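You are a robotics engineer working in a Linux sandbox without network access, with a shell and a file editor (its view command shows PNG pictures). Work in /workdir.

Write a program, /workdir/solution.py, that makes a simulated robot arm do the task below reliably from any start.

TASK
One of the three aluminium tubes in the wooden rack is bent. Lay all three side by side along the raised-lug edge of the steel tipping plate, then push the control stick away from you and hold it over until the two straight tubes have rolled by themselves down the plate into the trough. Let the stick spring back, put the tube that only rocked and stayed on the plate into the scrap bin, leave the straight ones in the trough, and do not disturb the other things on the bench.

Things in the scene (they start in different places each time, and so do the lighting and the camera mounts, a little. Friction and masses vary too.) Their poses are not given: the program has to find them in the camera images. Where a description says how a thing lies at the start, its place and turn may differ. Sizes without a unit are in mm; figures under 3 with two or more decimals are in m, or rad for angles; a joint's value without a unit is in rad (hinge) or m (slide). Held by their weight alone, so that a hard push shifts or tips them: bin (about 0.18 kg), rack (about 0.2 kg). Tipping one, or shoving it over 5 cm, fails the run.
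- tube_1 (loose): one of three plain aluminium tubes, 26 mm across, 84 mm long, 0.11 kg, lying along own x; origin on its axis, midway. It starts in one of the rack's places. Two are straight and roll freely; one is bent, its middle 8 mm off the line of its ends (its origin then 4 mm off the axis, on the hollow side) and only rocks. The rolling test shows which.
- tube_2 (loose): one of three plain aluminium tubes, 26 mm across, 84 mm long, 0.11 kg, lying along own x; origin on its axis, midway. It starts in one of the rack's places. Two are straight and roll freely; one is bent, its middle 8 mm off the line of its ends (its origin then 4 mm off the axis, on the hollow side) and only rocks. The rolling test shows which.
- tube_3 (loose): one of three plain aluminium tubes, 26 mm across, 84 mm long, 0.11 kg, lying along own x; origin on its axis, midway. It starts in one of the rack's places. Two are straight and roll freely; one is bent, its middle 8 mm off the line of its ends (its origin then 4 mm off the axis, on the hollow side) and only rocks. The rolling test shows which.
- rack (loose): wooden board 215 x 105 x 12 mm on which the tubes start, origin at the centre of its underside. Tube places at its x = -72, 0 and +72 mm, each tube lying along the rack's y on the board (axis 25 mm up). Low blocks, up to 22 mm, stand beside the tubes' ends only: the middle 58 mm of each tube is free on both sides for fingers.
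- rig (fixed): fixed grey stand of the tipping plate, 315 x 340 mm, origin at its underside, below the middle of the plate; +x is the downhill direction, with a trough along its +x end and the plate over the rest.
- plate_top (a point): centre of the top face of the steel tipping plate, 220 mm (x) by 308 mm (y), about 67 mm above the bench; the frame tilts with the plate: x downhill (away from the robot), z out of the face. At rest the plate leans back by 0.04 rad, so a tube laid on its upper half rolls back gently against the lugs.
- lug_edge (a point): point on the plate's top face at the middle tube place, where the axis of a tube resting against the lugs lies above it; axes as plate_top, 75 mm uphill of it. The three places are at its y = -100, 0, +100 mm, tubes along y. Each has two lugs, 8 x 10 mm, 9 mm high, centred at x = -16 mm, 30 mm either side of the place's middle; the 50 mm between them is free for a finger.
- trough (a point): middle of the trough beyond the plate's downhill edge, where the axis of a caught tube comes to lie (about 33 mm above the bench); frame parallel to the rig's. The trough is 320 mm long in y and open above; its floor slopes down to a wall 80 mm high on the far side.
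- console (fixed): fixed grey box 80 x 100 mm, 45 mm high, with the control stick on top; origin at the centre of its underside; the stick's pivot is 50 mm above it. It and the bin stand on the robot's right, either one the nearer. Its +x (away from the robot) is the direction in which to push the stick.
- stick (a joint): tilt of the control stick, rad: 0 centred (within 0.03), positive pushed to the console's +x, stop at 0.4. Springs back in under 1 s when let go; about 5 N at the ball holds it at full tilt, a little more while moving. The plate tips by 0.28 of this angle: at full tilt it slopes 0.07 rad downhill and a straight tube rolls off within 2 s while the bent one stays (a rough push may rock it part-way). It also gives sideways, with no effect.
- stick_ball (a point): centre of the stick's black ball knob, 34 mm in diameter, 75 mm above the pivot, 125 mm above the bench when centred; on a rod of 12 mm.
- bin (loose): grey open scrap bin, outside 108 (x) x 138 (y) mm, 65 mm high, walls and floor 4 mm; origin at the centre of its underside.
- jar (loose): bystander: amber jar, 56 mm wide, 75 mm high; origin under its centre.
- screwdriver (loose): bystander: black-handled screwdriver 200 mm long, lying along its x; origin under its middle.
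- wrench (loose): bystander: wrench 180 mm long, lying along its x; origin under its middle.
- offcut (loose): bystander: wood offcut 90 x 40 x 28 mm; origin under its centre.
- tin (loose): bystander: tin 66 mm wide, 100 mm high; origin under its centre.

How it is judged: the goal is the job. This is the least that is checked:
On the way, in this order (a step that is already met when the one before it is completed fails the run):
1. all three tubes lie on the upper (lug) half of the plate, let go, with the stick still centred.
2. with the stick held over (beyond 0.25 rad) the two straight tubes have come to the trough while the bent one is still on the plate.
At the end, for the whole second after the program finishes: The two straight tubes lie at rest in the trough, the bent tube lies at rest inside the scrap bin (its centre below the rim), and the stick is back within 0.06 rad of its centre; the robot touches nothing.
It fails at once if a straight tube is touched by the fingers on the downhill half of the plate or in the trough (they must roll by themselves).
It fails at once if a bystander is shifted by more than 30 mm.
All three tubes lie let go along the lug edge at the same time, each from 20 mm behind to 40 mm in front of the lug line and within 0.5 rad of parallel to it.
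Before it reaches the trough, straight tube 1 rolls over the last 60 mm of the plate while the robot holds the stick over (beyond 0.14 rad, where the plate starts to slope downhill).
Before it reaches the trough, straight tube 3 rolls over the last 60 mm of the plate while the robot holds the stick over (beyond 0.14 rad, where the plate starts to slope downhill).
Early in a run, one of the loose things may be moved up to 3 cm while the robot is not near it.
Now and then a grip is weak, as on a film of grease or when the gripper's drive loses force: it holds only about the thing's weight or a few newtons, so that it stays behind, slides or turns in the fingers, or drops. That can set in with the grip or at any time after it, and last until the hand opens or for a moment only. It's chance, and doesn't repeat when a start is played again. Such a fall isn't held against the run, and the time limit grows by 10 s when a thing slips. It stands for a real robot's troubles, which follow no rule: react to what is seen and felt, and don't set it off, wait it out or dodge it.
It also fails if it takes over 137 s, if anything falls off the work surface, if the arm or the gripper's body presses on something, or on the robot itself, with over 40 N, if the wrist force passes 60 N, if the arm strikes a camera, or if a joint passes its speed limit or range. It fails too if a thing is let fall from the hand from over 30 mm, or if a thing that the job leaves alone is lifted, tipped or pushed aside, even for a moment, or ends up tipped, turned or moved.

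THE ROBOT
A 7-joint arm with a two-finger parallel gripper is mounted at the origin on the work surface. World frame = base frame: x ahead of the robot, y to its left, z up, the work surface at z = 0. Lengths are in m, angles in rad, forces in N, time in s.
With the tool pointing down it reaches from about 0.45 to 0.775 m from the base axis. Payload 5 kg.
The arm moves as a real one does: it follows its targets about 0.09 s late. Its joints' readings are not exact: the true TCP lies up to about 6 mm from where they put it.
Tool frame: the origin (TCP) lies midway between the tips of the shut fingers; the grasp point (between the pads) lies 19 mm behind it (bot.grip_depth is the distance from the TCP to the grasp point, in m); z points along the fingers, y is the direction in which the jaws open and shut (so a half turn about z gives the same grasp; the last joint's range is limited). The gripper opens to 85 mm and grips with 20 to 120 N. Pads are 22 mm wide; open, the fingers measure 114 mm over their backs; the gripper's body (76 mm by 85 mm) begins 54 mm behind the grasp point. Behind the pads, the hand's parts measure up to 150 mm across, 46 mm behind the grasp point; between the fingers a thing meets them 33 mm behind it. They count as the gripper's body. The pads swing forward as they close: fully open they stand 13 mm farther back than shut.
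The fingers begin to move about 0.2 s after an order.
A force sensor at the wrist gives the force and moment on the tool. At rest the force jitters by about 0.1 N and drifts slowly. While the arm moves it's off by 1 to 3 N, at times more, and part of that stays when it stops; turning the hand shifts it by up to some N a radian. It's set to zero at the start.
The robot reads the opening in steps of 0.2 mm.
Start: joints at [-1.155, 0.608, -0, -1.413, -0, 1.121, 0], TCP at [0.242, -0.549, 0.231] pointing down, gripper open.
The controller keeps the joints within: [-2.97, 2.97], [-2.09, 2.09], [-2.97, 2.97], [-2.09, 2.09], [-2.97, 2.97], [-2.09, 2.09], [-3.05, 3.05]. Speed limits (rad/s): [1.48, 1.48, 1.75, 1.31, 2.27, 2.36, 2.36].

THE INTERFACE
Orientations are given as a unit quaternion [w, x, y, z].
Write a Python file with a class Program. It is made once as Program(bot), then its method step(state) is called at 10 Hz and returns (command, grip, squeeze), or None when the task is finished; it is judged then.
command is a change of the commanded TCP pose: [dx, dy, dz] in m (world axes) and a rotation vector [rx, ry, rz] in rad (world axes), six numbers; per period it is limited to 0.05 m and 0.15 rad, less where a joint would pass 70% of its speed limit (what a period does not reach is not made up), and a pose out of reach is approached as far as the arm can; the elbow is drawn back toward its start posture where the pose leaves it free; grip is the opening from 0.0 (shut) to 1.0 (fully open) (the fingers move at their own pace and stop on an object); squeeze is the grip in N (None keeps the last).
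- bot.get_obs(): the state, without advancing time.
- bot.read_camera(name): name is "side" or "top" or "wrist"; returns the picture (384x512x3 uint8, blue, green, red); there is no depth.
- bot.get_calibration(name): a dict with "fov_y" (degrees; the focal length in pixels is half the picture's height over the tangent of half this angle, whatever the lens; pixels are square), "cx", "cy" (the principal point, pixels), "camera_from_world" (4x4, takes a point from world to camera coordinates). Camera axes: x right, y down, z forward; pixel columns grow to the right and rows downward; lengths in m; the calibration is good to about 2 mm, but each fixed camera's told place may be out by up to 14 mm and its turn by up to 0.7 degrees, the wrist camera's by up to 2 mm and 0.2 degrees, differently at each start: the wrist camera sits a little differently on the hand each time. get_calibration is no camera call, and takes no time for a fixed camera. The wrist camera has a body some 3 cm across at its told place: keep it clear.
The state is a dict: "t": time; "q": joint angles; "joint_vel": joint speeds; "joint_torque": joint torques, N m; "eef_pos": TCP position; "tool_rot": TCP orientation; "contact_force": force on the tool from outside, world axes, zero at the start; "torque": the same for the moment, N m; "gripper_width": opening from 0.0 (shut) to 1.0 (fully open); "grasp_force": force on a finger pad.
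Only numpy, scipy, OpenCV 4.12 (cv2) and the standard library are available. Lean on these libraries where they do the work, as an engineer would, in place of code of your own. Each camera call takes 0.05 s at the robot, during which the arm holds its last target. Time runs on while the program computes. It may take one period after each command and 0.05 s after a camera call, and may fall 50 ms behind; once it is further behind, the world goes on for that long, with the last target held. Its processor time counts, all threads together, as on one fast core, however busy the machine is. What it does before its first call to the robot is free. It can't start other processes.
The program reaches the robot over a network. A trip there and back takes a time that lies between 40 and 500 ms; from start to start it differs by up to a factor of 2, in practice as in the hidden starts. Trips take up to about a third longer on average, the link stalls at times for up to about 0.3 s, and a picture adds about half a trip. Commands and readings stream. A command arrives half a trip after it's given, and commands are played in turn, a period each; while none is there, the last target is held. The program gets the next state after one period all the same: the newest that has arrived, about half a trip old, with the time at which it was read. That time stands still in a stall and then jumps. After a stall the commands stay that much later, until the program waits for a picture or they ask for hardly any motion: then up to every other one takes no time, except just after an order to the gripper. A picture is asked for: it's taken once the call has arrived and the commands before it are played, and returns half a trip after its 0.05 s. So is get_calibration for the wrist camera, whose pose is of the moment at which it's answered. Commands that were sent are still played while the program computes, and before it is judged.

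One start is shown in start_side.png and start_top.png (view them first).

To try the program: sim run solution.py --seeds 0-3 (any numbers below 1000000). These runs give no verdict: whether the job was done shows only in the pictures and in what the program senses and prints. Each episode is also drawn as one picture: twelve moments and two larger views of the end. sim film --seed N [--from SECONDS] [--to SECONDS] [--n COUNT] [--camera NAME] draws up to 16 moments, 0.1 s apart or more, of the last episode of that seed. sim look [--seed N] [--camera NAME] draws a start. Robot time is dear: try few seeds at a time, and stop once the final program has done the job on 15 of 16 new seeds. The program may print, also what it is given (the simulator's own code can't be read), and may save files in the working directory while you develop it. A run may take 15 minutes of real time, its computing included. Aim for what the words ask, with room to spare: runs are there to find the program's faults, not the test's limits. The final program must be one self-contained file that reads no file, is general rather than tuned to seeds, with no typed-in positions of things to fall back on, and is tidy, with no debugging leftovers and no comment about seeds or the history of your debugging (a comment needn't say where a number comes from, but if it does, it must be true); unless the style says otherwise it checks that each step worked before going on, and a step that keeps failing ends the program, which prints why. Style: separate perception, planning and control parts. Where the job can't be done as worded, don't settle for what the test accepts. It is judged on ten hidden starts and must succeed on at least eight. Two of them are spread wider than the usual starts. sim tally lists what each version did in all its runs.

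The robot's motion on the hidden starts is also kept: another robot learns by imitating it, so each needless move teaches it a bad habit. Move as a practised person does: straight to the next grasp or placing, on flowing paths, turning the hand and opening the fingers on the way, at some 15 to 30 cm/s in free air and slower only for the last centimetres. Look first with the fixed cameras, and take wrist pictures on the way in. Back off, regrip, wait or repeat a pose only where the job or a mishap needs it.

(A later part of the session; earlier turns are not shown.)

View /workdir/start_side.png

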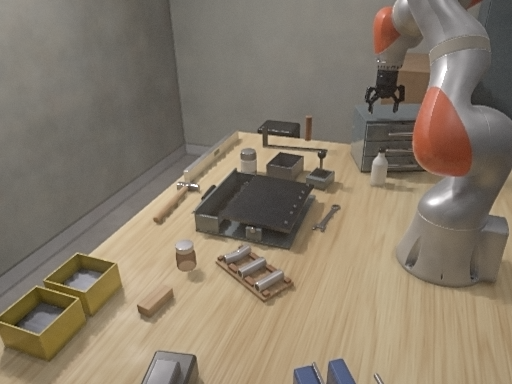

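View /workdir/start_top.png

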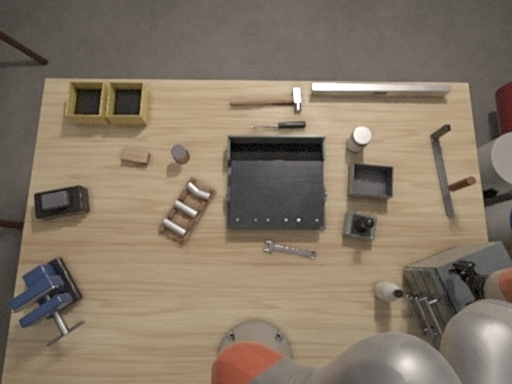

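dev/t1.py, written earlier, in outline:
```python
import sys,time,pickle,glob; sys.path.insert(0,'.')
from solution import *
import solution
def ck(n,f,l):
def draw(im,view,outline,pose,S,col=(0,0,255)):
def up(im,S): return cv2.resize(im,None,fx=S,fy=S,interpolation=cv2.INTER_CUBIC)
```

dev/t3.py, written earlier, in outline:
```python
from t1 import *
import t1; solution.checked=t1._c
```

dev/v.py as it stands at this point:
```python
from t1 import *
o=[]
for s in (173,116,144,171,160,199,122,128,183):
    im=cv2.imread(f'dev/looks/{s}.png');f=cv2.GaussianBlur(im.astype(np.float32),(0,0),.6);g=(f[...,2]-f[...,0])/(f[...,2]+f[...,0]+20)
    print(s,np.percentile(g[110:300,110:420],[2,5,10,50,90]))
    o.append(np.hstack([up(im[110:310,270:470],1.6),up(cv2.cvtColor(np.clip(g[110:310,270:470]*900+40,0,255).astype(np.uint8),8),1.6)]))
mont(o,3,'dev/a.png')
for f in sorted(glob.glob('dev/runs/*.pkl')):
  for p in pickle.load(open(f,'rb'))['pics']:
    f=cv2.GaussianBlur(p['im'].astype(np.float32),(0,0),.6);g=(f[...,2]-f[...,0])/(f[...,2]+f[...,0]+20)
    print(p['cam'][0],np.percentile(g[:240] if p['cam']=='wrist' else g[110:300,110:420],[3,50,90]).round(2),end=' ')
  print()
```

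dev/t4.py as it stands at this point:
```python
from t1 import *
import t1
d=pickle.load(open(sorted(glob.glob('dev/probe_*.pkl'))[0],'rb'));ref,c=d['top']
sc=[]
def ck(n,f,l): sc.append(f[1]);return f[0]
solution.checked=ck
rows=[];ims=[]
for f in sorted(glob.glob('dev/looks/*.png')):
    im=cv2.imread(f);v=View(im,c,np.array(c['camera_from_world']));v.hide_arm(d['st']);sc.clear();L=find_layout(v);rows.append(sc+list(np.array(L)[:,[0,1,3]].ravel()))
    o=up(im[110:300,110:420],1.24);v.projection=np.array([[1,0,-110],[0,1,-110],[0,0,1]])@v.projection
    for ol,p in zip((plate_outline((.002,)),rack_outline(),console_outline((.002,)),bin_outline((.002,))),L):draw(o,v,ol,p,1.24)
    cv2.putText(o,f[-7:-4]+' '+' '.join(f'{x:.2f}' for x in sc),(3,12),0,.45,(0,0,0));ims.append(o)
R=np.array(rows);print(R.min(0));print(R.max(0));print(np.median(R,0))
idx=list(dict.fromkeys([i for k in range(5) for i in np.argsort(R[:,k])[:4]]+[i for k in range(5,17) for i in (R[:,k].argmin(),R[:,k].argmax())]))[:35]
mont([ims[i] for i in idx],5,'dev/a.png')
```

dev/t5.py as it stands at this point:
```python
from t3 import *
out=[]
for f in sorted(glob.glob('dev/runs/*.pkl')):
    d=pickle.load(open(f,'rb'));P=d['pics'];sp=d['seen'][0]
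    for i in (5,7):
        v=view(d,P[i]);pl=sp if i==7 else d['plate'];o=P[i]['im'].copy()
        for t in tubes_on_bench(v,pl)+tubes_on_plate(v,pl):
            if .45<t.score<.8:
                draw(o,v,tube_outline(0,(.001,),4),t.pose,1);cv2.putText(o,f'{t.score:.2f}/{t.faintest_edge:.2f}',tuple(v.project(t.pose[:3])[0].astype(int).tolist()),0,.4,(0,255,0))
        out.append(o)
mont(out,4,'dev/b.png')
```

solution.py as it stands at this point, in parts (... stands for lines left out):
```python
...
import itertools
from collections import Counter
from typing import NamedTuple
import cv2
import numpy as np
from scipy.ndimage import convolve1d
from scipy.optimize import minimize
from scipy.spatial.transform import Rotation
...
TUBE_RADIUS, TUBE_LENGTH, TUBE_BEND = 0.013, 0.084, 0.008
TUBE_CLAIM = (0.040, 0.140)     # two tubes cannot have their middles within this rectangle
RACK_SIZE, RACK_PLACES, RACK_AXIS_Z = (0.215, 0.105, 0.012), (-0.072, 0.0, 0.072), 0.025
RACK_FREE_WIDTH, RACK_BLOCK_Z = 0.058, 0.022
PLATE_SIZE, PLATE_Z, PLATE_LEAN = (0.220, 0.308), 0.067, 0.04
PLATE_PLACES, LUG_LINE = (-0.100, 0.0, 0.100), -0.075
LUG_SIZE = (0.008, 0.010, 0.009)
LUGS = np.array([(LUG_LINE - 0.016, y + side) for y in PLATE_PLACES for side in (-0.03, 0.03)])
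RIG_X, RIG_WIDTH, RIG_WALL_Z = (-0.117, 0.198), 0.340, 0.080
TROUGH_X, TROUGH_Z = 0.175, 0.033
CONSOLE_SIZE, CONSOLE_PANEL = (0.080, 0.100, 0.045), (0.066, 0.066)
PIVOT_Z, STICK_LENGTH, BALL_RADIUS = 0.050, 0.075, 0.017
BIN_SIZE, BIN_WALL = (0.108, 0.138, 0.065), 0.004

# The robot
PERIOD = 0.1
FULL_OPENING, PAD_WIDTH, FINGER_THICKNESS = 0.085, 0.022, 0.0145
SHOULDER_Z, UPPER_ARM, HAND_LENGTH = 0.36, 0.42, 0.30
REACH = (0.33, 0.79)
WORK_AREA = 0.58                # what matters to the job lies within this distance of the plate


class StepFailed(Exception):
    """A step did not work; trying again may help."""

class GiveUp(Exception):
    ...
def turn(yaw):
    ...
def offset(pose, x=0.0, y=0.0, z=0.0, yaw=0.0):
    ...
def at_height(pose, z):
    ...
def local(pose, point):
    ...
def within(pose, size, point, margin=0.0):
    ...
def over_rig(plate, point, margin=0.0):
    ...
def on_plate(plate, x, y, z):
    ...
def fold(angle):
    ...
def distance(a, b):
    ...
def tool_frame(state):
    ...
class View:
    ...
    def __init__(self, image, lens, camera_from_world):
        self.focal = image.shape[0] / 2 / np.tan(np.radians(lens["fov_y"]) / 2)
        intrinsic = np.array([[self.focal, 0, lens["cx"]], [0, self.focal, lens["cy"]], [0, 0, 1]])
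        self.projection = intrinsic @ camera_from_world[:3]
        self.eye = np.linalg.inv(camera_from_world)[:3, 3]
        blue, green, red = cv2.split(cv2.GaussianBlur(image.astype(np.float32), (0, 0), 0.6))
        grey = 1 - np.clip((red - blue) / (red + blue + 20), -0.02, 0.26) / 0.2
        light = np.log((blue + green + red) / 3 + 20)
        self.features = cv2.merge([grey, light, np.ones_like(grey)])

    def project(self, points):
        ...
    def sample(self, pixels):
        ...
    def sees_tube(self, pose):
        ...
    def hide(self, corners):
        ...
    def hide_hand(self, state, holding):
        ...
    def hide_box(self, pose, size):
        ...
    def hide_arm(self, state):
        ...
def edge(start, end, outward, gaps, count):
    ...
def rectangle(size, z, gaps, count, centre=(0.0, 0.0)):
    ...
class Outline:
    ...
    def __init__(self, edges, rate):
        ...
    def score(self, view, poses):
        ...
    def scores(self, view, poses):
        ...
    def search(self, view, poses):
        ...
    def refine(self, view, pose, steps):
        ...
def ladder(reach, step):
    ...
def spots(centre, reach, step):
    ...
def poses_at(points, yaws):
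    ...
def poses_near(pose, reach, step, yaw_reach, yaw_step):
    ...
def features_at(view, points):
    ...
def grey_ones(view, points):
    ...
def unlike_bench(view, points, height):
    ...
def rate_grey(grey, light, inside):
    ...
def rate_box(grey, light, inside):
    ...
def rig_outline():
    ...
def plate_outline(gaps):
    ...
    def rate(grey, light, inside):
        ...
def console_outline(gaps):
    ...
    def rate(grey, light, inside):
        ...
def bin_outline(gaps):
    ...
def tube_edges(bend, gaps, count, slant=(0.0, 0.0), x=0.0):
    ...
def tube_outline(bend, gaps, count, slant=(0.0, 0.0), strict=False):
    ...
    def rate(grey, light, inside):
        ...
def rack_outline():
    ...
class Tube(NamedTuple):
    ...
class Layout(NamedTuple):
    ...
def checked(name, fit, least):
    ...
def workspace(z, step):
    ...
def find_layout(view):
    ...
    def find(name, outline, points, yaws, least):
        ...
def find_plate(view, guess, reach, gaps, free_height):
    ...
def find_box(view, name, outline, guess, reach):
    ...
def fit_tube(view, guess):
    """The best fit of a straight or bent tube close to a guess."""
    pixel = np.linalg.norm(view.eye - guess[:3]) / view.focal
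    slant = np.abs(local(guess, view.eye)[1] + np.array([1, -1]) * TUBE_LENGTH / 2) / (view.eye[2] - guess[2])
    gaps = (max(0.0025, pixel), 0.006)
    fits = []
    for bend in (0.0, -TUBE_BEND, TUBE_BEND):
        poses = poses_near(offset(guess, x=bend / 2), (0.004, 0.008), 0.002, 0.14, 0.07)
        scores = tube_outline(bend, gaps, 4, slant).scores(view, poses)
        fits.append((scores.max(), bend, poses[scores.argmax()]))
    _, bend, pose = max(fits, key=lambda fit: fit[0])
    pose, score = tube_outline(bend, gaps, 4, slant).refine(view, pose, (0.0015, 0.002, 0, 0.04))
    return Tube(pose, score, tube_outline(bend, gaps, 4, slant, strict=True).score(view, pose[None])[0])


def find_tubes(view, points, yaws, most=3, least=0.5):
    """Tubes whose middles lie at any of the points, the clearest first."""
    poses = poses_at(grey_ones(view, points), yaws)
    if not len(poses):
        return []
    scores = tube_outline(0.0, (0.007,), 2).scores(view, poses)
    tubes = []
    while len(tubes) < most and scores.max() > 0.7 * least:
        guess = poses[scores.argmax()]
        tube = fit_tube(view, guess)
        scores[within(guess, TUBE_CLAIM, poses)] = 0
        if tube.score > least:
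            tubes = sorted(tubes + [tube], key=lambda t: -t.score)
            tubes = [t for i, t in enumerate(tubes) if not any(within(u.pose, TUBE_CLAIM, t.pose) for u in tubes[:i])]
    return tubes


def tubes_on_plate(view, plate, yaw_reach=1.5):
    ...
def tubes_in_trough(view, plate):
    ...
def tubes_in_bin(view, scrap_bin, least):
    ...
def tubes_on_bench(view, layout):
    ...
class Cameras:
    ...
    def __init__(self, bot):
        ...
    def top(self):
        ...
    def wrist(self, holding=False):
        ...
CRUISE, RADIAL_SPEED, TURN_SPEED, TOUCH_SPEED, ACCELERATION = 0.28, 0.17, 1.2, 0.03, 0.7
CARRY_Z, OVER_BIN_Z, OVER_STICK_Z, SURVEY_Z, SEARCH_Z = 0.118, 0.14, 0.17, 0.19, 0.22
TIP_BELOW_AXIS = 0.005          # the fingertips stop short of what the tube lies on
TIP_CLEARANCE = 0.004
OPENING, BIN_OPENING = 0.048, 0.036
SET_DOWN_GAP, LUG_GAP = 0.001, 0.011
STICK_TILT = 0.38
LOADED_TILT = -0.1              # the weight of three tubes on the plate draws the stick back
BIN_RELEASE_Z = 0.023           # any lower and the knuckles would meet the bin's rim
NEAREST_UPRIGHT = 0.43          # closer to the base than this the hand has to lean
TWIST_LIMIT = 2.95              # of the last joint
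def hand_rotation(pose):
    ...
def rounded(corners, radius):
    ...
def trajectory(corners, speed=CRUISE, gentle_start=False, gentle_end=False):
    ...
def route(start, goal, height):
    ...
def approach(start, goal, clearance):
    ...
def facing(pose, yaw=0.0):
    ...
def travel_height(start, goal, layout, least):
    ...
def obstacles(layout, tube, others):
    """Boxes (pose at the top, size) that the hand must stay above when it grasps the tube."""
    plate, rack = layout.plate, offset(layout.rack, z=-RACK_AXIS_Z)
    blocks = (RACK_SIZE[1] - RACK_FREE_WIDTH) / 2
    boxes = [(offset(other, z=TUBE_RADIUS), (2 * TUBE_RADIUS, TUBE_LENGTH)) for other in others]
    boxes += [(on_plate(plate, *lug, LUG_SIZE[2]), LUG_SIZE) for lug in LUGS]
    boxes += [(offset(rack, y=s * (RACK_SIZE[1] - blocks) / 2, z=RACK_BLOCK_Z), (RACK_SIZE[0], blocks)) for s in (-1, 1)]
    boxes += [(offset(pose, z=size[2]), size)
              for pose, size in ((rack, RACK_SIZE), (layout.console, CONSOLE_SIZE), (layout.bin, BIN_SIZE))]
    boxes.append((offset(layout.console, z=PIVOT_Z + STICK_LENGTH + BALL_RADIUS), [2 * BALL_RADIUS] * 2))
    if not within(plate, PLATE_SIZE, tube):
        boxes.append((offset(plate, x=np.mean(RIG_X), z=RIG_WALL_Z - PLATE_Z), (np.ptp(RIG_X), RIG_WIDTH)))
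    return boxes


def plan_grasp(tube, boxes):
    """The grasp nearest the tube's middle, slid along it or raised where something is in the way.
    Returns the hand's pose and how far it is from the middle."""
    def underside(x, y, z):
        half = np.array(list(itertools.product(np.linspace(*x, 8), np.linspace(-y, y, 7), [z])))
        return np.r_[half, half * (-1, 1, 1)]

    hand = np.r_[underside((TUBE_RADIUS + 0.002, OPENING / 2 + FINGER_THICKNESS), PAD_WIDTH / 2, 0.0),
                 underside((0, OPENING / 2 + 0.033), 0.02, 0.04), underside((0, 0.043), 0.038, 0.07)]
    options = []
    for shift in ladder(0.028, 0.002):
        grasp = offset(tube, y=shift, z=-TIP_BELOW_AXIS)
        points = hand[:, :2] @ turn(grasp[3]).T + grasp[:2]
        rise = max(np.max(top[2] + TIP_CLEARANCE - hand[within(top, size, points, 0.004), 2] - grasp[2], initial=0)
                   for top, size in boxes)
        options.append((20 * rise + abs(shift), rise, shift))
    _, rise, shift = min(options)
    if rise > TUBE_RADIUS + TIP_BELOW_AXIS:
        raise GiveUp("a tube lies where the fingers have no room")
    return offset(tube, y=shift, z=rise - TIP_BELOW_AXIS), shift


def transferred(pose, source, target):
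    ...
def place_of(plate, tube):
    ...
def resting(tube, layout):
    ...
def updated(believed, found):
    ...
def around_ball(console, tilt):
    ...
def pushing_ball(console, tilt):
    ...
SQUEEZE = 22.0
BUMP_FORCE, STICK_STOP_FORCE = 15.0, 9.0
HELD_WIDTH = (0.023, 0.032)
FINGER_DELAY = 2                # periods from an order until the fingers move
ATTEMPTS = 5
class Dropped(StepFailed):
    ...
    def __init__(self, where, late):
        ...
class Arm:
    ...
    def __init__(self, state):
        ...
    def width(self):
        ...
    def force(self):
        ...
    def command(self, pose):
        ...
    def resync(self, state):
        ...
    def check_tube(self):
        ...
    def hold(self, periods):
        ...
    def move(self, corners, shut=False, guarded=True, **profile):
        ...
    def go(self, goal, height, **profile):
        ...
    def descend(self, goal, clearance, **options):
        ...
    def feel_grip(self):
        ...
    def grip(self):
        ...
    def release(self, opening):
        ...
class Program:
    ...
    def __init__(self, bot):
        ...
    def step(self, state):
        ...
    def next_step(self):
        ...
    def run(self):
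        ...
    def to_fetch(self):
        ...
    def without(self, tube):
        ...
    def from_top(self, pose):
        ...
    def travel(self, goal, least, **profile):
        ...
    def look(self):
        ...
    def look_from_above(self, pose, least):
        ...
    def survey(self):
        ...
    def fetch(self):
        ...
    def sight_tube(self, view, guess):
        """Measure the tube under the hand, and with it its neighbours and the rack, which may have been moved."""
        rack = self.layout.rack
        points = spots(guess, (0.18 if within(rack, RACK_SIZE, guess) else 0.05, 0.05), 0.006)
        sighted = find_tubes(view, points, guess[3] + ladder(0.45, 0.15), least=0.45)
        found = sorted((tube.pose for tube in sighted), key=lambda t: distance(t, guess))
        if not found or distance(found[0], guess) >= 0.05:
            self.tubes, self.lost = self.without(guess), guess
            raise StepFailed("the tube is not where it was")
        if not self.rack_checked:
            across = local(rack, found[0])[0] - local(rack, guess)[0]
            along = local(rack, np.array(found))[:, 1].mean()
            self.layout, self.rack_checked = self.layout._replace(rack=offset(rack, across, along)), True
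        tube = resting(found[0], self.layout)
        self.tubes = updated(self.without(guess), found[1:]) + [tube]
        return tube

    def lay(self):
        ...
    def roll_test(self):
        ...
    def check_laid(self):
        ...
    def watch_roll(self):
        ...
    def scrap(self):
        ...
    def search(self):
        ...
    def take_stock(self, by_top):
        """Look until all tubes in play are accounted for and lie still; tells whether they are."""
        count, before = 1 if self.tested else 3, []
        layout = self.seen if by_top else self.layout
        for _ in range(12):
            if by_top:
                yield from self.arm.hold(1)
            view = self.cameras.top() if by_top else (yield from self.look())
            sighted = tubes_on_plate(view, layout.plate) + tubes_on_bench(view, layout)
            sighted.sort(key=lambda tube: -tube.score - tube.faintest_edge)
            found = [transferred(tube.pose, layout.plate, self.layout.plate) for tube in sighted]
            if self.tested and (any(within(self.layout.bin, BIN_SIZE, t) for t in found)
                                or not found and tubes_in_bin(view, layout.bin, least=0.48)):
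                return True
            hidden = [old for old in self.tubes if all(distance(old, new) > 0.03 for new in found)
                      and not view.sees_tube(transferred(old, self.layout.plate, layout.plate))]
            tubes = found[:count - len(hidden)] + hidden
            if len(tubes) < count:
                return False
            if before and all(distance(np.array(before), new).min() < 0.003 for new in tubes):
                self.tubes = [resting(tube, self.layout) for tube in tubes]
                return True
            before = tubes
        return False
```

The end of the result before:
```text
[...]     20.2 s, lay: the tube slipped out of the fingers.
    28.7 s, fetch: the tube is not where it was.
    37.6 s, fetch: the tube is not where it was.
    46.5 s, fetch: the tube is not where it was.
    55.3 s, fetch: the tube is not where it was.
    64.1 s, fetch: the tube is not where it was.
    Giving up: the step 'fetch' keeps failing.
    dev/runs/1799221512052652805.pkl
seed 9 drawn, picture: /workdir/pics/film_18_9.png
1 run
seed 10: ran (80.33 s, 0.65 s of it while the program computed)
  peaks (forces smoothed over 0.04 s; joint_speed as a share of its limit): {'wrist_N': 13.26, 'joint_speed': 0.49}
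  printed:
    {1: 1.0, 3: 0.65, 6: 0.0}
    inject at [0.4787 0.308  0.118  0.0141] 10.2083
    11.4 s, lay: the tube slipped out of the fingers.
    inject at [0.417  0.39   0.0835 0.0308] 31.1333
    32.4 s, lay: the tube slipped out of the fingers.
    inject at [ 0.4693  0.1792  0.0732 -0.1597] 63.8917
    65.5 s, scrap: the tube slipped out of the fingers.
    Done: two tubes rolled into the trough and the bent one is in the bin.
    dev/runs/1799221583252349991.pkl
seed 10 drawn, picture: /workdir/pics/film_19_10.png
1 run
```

```bash
cd /workdir; cat > dev/raw.py <<'E'
import sys,pickle,glob,cv2,numpy as np
from t1 import *
fs=sorted(glob.glob('dev/runs/*.pkl'));out=[]
for a in sys.argv[1:]:
    k,r=a.split(':');d=pickle.load(open(fs[int(k)],'rb'))
    for i in r.split(','):
        p=d['pics'][int(i)];o=p['im'].copy()
        for pts,pose,sc in p['fits']:
            if sc>.42:
                u=p['P']@np.r_[pose[:3],1];u=(u[:2]/u[2]).astype(int).tolist();cv2.circle(o,u,2,(0,0,255),-1);cv2.putText(o,f'{sc:.2f}',u,0,.4,(0,255,0))
        cv2.putText(o,f"{k} {p['st']['t']:.1f}",(5,15),0,.5,(0,255,255));out.append(o)
mont(out,4,'dev/a.png')
E
python3 dev/raw.py -3:3,5 -2:4,5,6,7,8,9 -1:3,5,7,8,9,10,11,12
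```

View /workdir/dev/a.png

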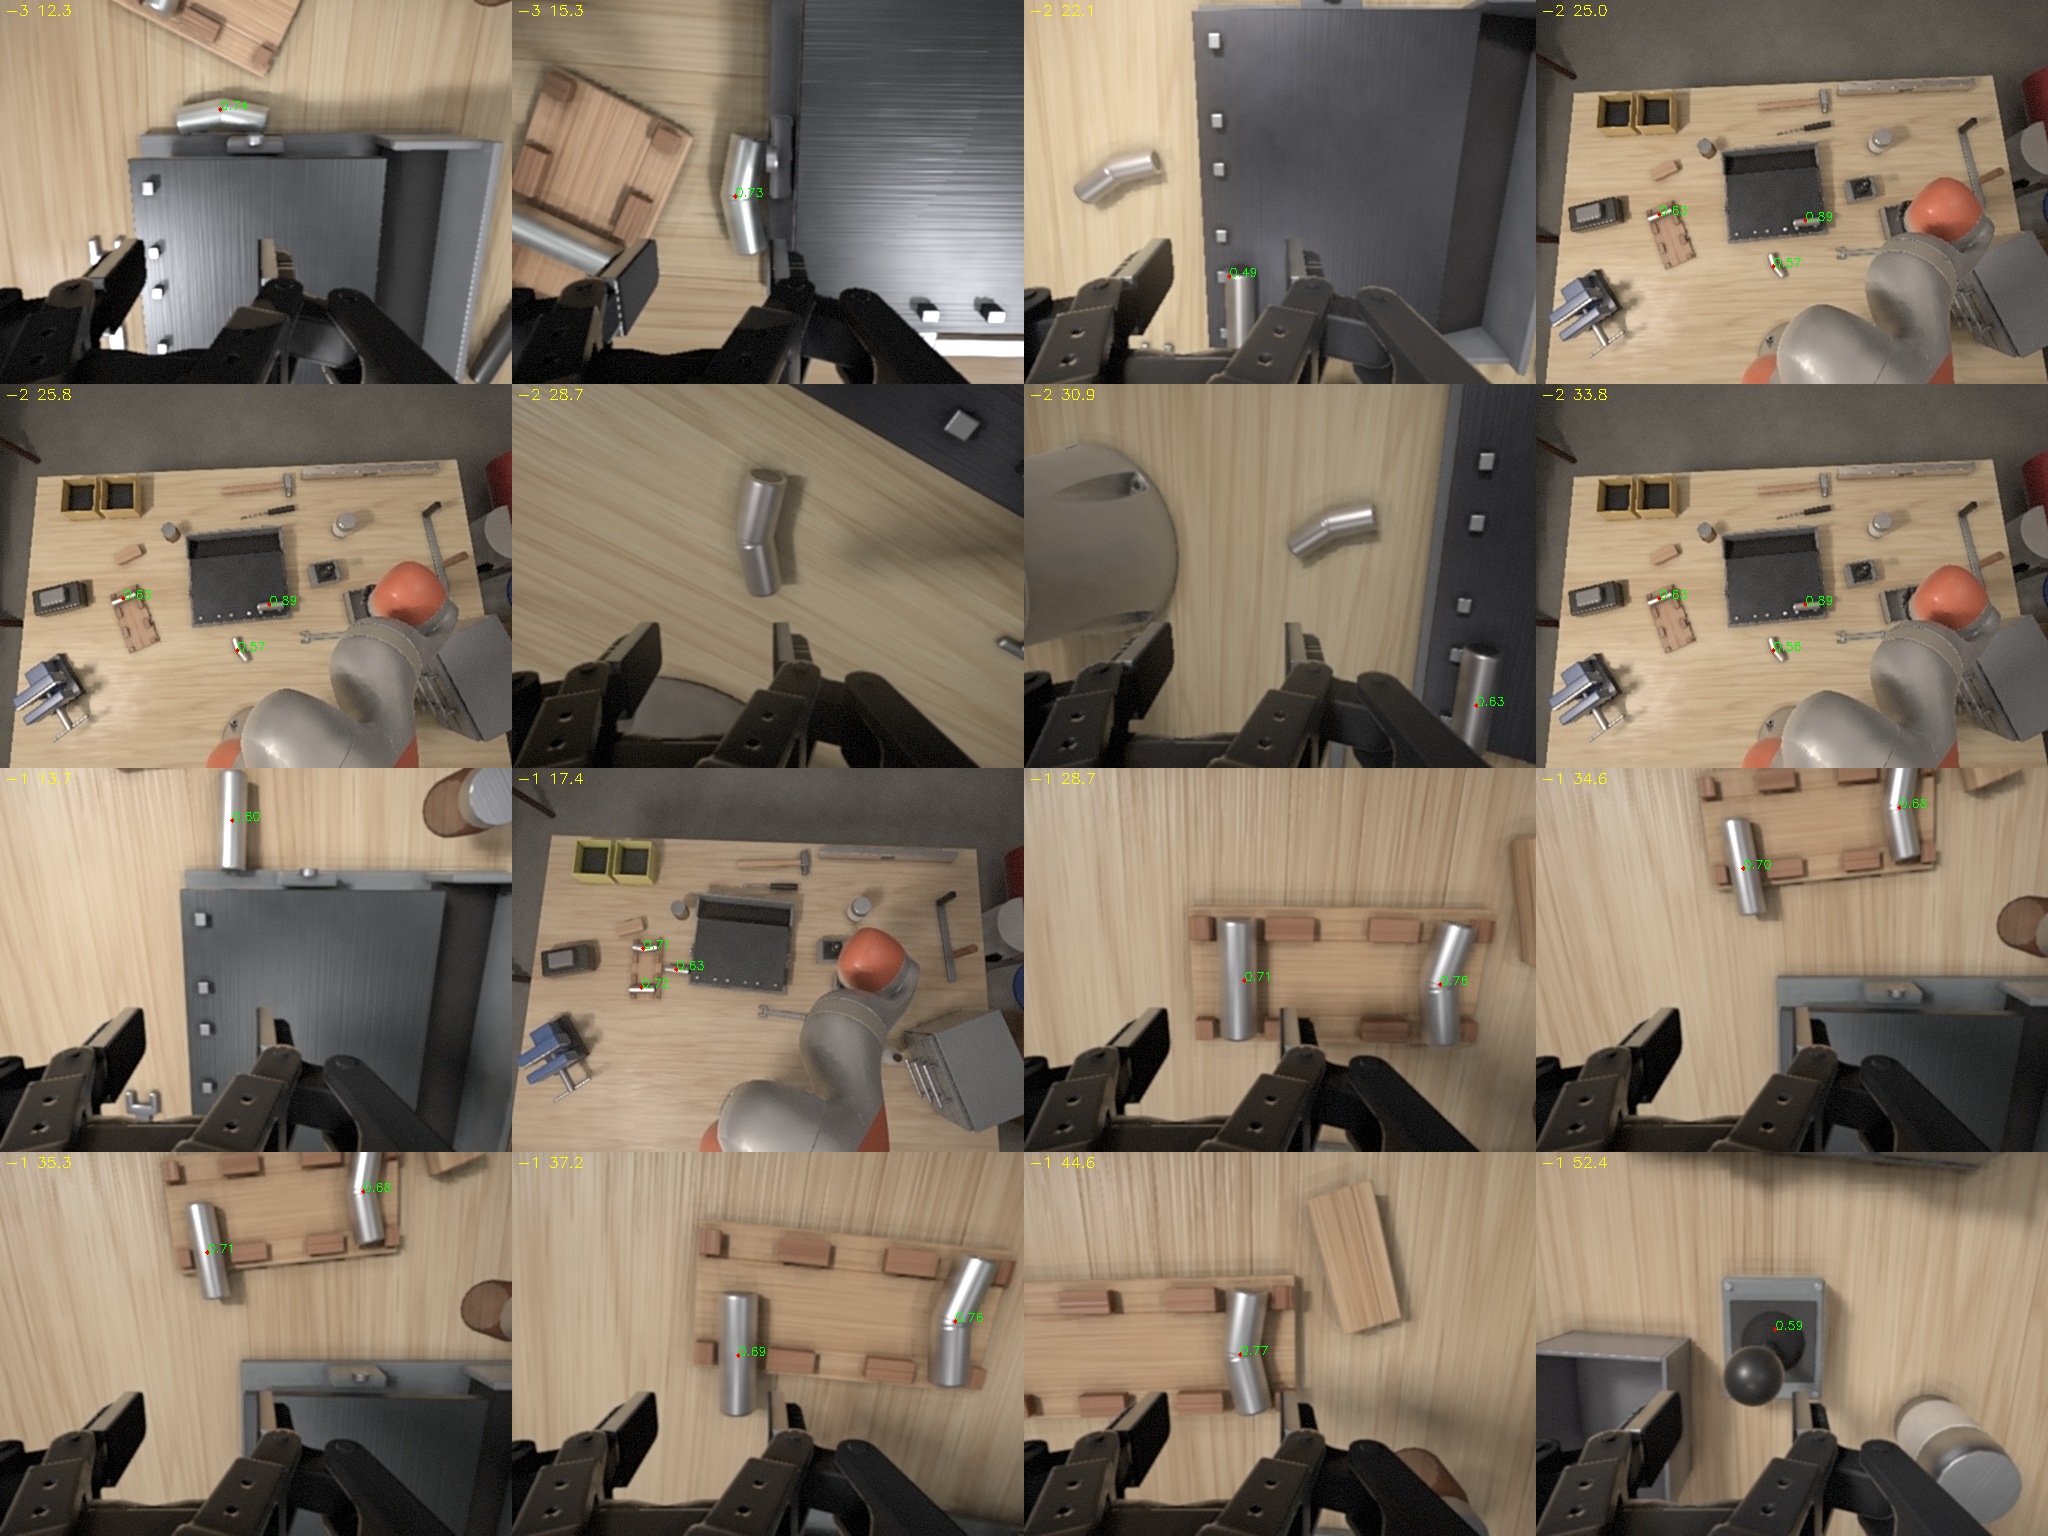

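```bash
cd /workdir; cat > dev/v.py <<'E'
from t3 import *
d=pickle.load(open(sorted(glob.glob('dev/runs/*.pkl'))[-2],'rb'));P=d['pics']
for i in (4,6,7,8):
    p=P[i];print(p['cmd'],p['st']['eef_pos'],p['st']['q'],p['st']['joint_vel'],[(f[1],round(f[2],2)) for f in p['fits']])
    v=view(d,p);print([t for t in solution.find_tubes(v,spots(np.array([.3,.05,.015,0]),.1,.006),ladder(1.5,.15))][:1])
E
python3 dev/v.py
```

```text
[0.4442 0.0636 0.22   0.057 ] [0.4442 0.0636 0.22  ] [ 0.1821  0.3124 -0.0474 -1.9032  0.0182  0.9264 -1.5018] [-0.0009 -0.0058  0.0017  0.0006  0.0009 -0.0008 -0.0021] [(array([ 0.4269, -0.023 ,  0.0784,  0.321 ]), np.float64(0.49)), (array([0.4127, 0.1135, 0.0782, 0.0579]), np.float64(0.3))]
[Tube(pose=array([0.4063, 0.0304, 0.015 , 0.0442]), score=np.float64(0.4166918992996216), faintest_edge=np.float32(-0.09178842))]
[ 0.3851 -0.3189  0.22    0.057 ] [ 0.3851 -0.319   0.22  ] [-0.5469  0.4202 -0.1846 -1.7533  0.0905  0.9762 -2.3942] [-0.0019 -0.0003  0.0053  0.0004 -0.     -0.001  -0.0018] [(array([ 0.4547, -0.0499,  0.0769,  0.1035]), np.float64(0.89)), (array([0.4312, 0.0586, 0.0764, 0.0256]), np.float64(0.4)), (array([0.4253, 0.1568, 0.0764, 0.0626]), np.float64(0.31)), (array([0.5085, 0.4524, 0.0185, 0.4383]), np.float64(0.63)), (array([ 0.3156,  0.0645,  0.0185, -1.0618]), np.float64(0.57))]
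[Tube(pose=array([ 0.3153,  0.0646,  0.015 , -1.0637]), score=np.float64(0.5730882883071899), faintest_edge=np.float32(0.19978128))]
[ 0.3016  0.0557  0.118  -1.0564] [0.3016 0.0557 0.118 ] [ 0.3052  0.4754 -0.1447 -2.0919  0.0747  0.9305 -0.405 ] [ 0.0001  0.0005 -0.0008 -0.0001  0.0014 -0.0012 -0.0018] [(array([ 0.2981,  0.0538,  0.0148, -1.0562]), np.float64(0.35))]
[Tube(pose=array([ 0.2982,  0.0537,  0.015 , -1.0627]), score=np.float64(0.34008708596229553), faintest_edge=np.float32(0.25329334))]
[0.3033 0.0258 0.22   0.057 ] [0.3033 0.0258 0.22  ] [ 0.0703  0.2583  0.0165 -2.0361 -0.0037  1.1972 -1.5388] [ 0.0014  0.0012  0.0037 -0.     -0.0014  0.0001 -0.0033] [(array([ 0.44  , -0.0624,  0.0787,  0.2537]), np.float64(0.63)), (array([ 0.4107,  0.1111,  0.0782, -0.119 ]), np.float64(0.21)), (array([ 0.3211,  0.0643,  0.0203, -1.2443]), np.float64(0.37))]
[Tube(pose=array([ 0.2997,  0.0524,  0.015 , -1.0575]), score=np.float64(0.48018980026245117), faintest_edge=np.float32(0.21055858))]
```

```bash
cd /workdir; cat > dev/v.py <<'E'
from t3 import *
fs=sorted(glob.glob('dev/runs/*.pkl'))
np.set_printoptions(precision=2)
for k,i,g in ((-2,7,(0.2981,0.0538,0.0148,-1.0562)),(-2,2,None),(-1,2,None),(0,2,None),(3,2,None),(-4,2,None)):
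    d=pickle.load(open(fs[k],'rb'));p=d['pics'][i];v=view(d,p)
    g=np.array(g) if g else max(p['fits'],key=lambda f:f[2])[1]
    pts=np.array([[offset(g,x,y)[:3] for x in np.arange(-.021,.0211,.003)] for y in (.005,.01,.015)])
    f=v.sample(v.project(pts)[0]).mean(0);print(f[:,0]);print(f[:,1]);print()
E
python3 dev/v.py
```

```text
[0.31 0.31 0.3  0.32 0.45 0.66 0.83 0.86 0.85 0.85 0.76 0.54 0.39 0.29 0.31]
[5.04 5.01 4.97 4.93 4.94 5.01 5.12 5.03 4.87 4.87 4.73 4.7  4.71 4.49 4.53]

[ 0.06 -0.23  0.03  0.22  0.56  0.78  0.86  0.88  0.88  0.84  0.6   0.19  0.02 -0.   -0.  ]
[4.72 4.31 4.7  4.7  4.64 4.65 4.84 4.91 4.89 4.81 4.57 4.66 4.84 4.86 4.86]

[ 0.04  0.03  0.1   0.38  0.78  0.97  0.99  0.99  0.99  0.94  0.78  0.54 -0.06 -0.07 -0.09]
[5.13 5.1  5.08 4.97 5.02 5.24 5.3  5.22 5.12 4.93 4.96 4.91 4.52 4.62 4.73]

[ 0.13  0.09 -0.01  0.16  0.56  0.76  0.95  0.99  0.99  0.98  0.88  0.6   0.28  0.15  0.14]
[4.98 4.77 4.39 4.4  4.8  4.74 4.82 5.08 5.05 4.99 4.84 4.77 4.78 4.92 4.98]

[-0.05 -0.05 -0.01  0.41  0.76  0.97  1.02  1.02  1.02  0.99  0.78  0.4   0.08 -0.01  0.  ]
[4.92 4.9  4.83 4.82 4.84 4.88 5.07 5.01 4.98 4.86 4.75 4.76 4.88 4.89 4.94]

[-0.09 -0.08  0.04  0.56  0.84  1.03  1.05  1.05  1.04  1.03  0.9   0.49  0.08  0.05  0.05]
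[4.55 4.47 4.46 4.75 4.79 4.95 5.1  5.18 5.44 5.34 4.95 4.8  4.87 4.92 4.94]
```

```bash
cd /workdir; python3 - <<'E'
s=open('solution.py').read()
def rep(a,b):
    global s
    assert s.count(a)==1,(s.count(a),a)
    s=s.replace(a,b)
rep('''        grey = 1 - np.clip((red - blue) / (red + blue + 20), -0.02, 0.26) / 0.2
''','''        warmth = (red - blue) / (red + blue + 20)
        wood = np.clip(np.percentile(warmth[::4, ::4], 88), 0.13, 0.21)
        grey = np.clip(1 - warmth / wood, -0.3, 1.1)
''')
rep("gaps = (max(0.0025, pixel), 0.006)","gaps = (max(0.0025, pixel), 0.007)")
rep('''        sighted = find_tubes(view, points, guess[3] + ladder(0.45, 0.15), least=0.45)
        found = sorted((tube.pose for tube in sighted), key=lambda t: distance(t, guess))
''','''        sighted = find_tubes(view, points, guess[3] + ladder(0.45, 0.15), least=0.35)
        found = [tube.pose for tube in sighted if tube.score > 0.7 * sighted[0].score]
        found.sort(key=lambda t: distance(t, guess))
''')
rep('''        half = np.array(list(itertools.product(np.linspace(*x, 8), np.linspace(-y, y, 7), [z])))
        return np.r_[half, half * (-1, 1, 1)]
''','''        half = np.array(list(itertools.product(np.linspace(-y, y, 7), np.linspace(*x, 8), [-z])))
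        return hand_rotation(tube).apply(np.r_[half, half * (1, -1, 1)])
''')
rep('''    def underside(x, y, z):''','''    def underside(span, half_thickness, behind_tips):''')
rep("np.linspace(-y, y, 7), np.linspace(*x, 8), [-z])))","np.linspace(-half_thickness, half_thickness, 7),\n                                               np.linspace(*span, 8), [-behind_tips])))")
rep("points = hand[:, :2] @ turn(grasp[3]).T + grasp[:2]","points = hand[:, :2] + grasp[:2]")
rep("    boxes = [(offset(other, z=TUBE_RADIUS), (2 * TUBE_RADIUS, TUBE_LENGTH)) for other in others]","    boxes = [(rack, (np.inf, np.inf))]      # the bench\n    boxes += [(offset(other, z=TUBE_RADIUS), (2 * TUBE_RADIUS, TUBE_LENGTH)) for other in others]")
rep("REACH = (0.33,","REACH = (0.28,")
open('solution.py','w').write(s)
E
OMP_NUM_THREADS=1 python3 dev/t4.py; OMP_NUM_THREADS=1 python3 - <<'E'
import sys;sys.path.insert(0,'dev')
from t3 import *
for f in sorted(glob.glob('dev/runs/*.pkl')):
    d=pickle.load(open(f,'rb'));P=d['pics']
    if len(P)!=11: continue
    V=[view(d,p) for p in P];sp=d['seen'][0];L=Layout(*d['seen']);W=Layout(*[transferred(p,sp,d['plate']) for p in L])._replace(console=d['console'],bin=d['bin'])
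    print(f)
    print(' rack',[S(solution.find_tubes(V[i],spots(at_height(P[i]['cmd'],.026),(.18,.05),.006),P[i]['cmd'][3]+ladder(.45,.15))) for i in (2,3,4)])
    print(' top3',S(tubes_on_plate(V[6],sp)),'top1',S(tubes_on_plate(V[7],sp)),'trough',S(tubes_in_trough(V[7],sp)),'empty',S(tubes_in_trough(V[6],sp)))
    print(' wrist1',S(tubes_on_plate(V[8],d['plate'])),'bin',S(tubes_in_bin(V[10],d['bin'],.3)),'bench',S(tubes_on_bench(V[0],L)),'|',S(tubes_on_bench(V[7],L)))
    print(' ',(find_box(V[5],'c',console_outline,d['console'],.02)-d['console']),(find_box(V[9],'c',bin_outline,d['bin'],.045)-d['bin']),find_plate(V[1],sp,.036,(.001,.002),True)-d['plate'])
d=pickle.load(open(sorted(glob.glob('dev/runs/*.pkl'))[-2],'rb'));print(solution.find_tubes(view(d,d['pics'][7]),spots(np.array([.3,.05,.015,0]),.1,.006),ladder(1.5,.15))[0])
E
```

```text
[ 0.6059  0.4636  0.6433  0.4742  0.3066  0.4843 -0.1314 -0.2146  0.398   0.1942 -0.6732  0.3526 -0.4501 -0.2634  0.3013 -0.4657 -0.2287]
[ 0.8596  0.7773  0.8595  0.7867  0.8069  0.5742  0.1384  0.0973  0.6091  0.4687  0.6253  0.6049 -0.2024  0.2024  0.6527 -0.2037  0.251 ]
[ 0.76    0.6448  0.7776  0.6976  0.7007  0.5253 -0.0293 -0.0351  0.5013  0.3421  0.0344  0.5046 -0.3406 -0.0186  0.4692 -0.3507 -0.0337]
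dev/runs/1799220833676167162.pkl
 rack ['0.75/0.71 0.67/0.00 0.26/0.00', '0.76/0.59 0.66/0.00', '0.76/0.75']
 top3 0.94/0.88 0.93/0.90 0.93/0.90 0.49/0.17 top1 0.94/0.92 0.39/0.15 0.31/-0.02 0.30/0.02 trough 0.91/0.86 0.90/0.86 empty 0.28/0.08
 wrist1 0.87/0.79 0.38/-0.00 bin 0.66/0.00 0.34/-0.01 0.29/-0.04 0.26/0.00 bench 0.75/0.50 0.75/0.57 0.70/0.49 | 0.34/0.22
  [0.0038 0.0043 0.     0.0636] [-0.0004 -0.0009  0.     -0.0033] [ 0.0001  0.     -0.0001  0.0001]
dev/runs/1799220837114324711.pkl
 rack ['0.76/0.45 0.67/0.00 0.28/0.00', '0.76/0.47 0.66/0.00', '0.78/0.37']
 top3 0.96/0.93 0.95/0.86 0.94/0.92 0.35/0.14 top1 0.94/0.82 trough 0.95/0.93 0.92/0.87 0.31/0.08 empty 0.34/0.14 0.28/0.06
 wrist1 0.89/0.85 0.43/-0.05 0.30/0.20 bin 0.79/0.07 0.36/0.16 0.36/-0.01 0.27/-0.01 bench 0.52/0.19 0.51/0.31 0.47/0.16 | 
  [ 0.0019 -0.0015  0.     -0.0105] [ 0.0003 -0.0005  0.     -0.0065] [ 0.      0.0002 -0.      0.0017]
dev/runs/1799220837223827560.pkl
 rack ['0.74/0.71 0.74/0.68 0.64/0.00', '0.75/0.72 0.60/0.00', '0.73/0.40']
 top3 0.89/0.85 0.87/0.82 0.84/0.12 0.29/-0.01 top1 0.94/0.92 0.40/0.09 0.28/0.03 trough 0.91/0.87 0.90/0.85 0.27/0.10 empty 0.31/0.11 0.27/0.11 0.27/0.10
 wrist1 0.86/0.85 0.37/-0.00 0.27/0.10 bin 0.52/-0.01 0.35/0.00 bench 0.70/0.52 0.69/0.46 0.68/0.53 | 0.40/0.07 0.27/0.08 0.27/0.09
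  [ 0.0017 -0.0011  0.      0.0675] [ 0.     -0.0006  0.     -0.0105] [ 0.     -0.0001 -0.0001 -0.0003]
dev/runs/1799220838233475492.pkl
 rack ['0.81/0.76 0.69/0.00 0.68/0.00', '0.80/0.72 0.75/0.71', '0.73/0.71 0.27/0.00']
 top3 0.94/0.91 0.92/0.89 0.85/0.41 0.49/0.07 top1 0.91/0.79 0.39/0.10 0.38/0.12 0.37/0.05 trough 0.92/0.87 0.91/0.87 empty 
 wrist1 0.85/0.52 0.40/-0.01 0.36/0.24 0.33/0.07 bin 0.68/0.00 0.36/-0.07 0.32/0.02 bench 0.66/0.40 0.65/0.43 0.64/0.48 | 0.37/0.09 0.28/0.09
  [0.0027 0.0055 0.     0.024 ] [-0.0001 -0.0002  0.     -0.0002] [ 0.     -0.0001 -0.0001 -0.0004]
dev/runs/1799220870620396587.pkl
 rack ['0.73/0.47 0.68/0.00', '0.76/0.33 0.68/0.00', '0.73/0.37']
 top3 0.95/0.94 0.91/0.85 0.87/0.82 0.31/0.02 top1 0.95/0.93 0.34/0.04 0.33/0.08 0.26/0.04 trough 0.92/0.88 0.88/0.83 empty 
 wrist1 0.86/0.45 0.47/0.03 0.36/0.09 0.30/0.00 bin 0.67/0.00 0.44/0.04 0.31/-0.01 bench 0.75/0.43 0.73/0.41 0.72/0.48 0.39/0.10 | 0.28/0.07
  [ 0.0035 -0.0002  0.     -0.0228] [ 0.0006 -0.0007  0.     -0.0029] [-0.0001 -0.     -0.      0.0004]
dev/runs/1799220872196567914.pkl
 rack ['0.78/0.63 0.65/0.00', '0.79/0.55 0.56/0.00', '0.79/0.60']
 top3 0.93/0.92 0.93/0.89 0.89/0.84 0.31/0.04 top1 0.92/0.89 0.36/-0.04 0.34/0.01 0.33/0.02 trough 0.93/0.91 0.91/0.88 empty 
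 wrist1 0.92/0.76 bin 0.77/0.00 0.45/0.19 0.44/-0.01 0.27/0.00 bench 0.63/0.35 0.61/0.46 0.60/0.32 | 0.25/0.10
  [0.0066 0.0046 0.     0.0456] [ 0.0007 -0.0006  0.     -0.0068] [0. 0. 0. 0.]
Tube(pose=array([ 0.2981,  0.0539,  0.015 , -1.061 ]), score=np.float64(0.4220364987850189), faintest_edge=np.float32(0.38077834))
```

```bash
cd /workdir; python3 - <<'E'
s=open('solution.py').read()
def rep(a,b):
    global s
    assert s.count(a)==1,(s.count(a),a)
    s=s.replace(a,b)
rep("most=3, least=0.5","most=3, least=0.6")
rep('''            hidden = [old for old in self.tubes if all(distance(old, new) > 0.03 for new in found)
                      and not view.sees_tube(transferred(old, self.layout.plate, layout.plate))]
''','''            hidden = [old for old in self.tubes if not view.sees_tube(transferred(old, self.layout.plate, layout.plate))]
            found = [new for new in found if not any(within(old, TUBE_CLAIM, new) for old in hidden)]
''')
open('solution.py','w').write(s)
E
cat > dev/v.py <<'E'
from t3 import *
out=[]
for f in sorted(glob.glob('dev/runs/*.pkl')):
    d=pickle.load(open(f,'rb'))
    for p in d['pics']:
        if p['cam']=='wrist' and len(p['fits'])==1 and distance(p['cmd'],d['console'])<.03:
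            v=view(d,p);c=find_box(v,'c',console_outline,d['console'],.025)
            pan=Outline(rectangle((.066,.07),.045,(.0015,.003),8),lambda g,l,i:np.tanh(-3*l).mean(1)).refine(v,c,(.002,.002,0,.03))
            print((pan[0]-c)*1000,pan[1])
            o=up(np.clip(p['im']*1.4,0,255).astype(np.uint8),3);draw(o,v,Outline(rectangle((.066,.066),.045,(.001,),8)+rectangle(CONSOLE_SIZE,.045,(.001,),8),None),c,3)
            a=np.linspace(0,6.3,30)
            for u in v.project(c[:3]+np.c_[.026*np.cos(a),.026*np.sin(a),a*0+.046])[0]: cv2.circle(o,tuple(np.rint(u*3+1).astype(int).tolist()),1,(0,255,0),-1)
            out.append(o[300:800,470:970])
mont(out,4,'dev/a.png')
E
python3 dev/v.py
```

View /workdir/dev/a.png

```text
[ -1.9238  -1.4651   0.     -54.2477] 0.711594820022583
[ 0.707  -1.1074  0.     -3.4985] 0.6607961654663086
[ -1.5656  -1.1336   0.     -60.9052] 0.5606532096862793
[-0.9373 -2.0835  0.     24.2445] 0.6978195905685425
[ 0.8831 -1.456   0.     12.5553] 0.5861173868179321
[ -0.1637  -2.7424   0.     -21.0263] 0.5766485929489136
[ -0.9637  -1.8294   0.     -13.1459] 0.6254284381866455
[ 0.7474 -1.4701  0.     18.7186] 0.6044020652770996
```

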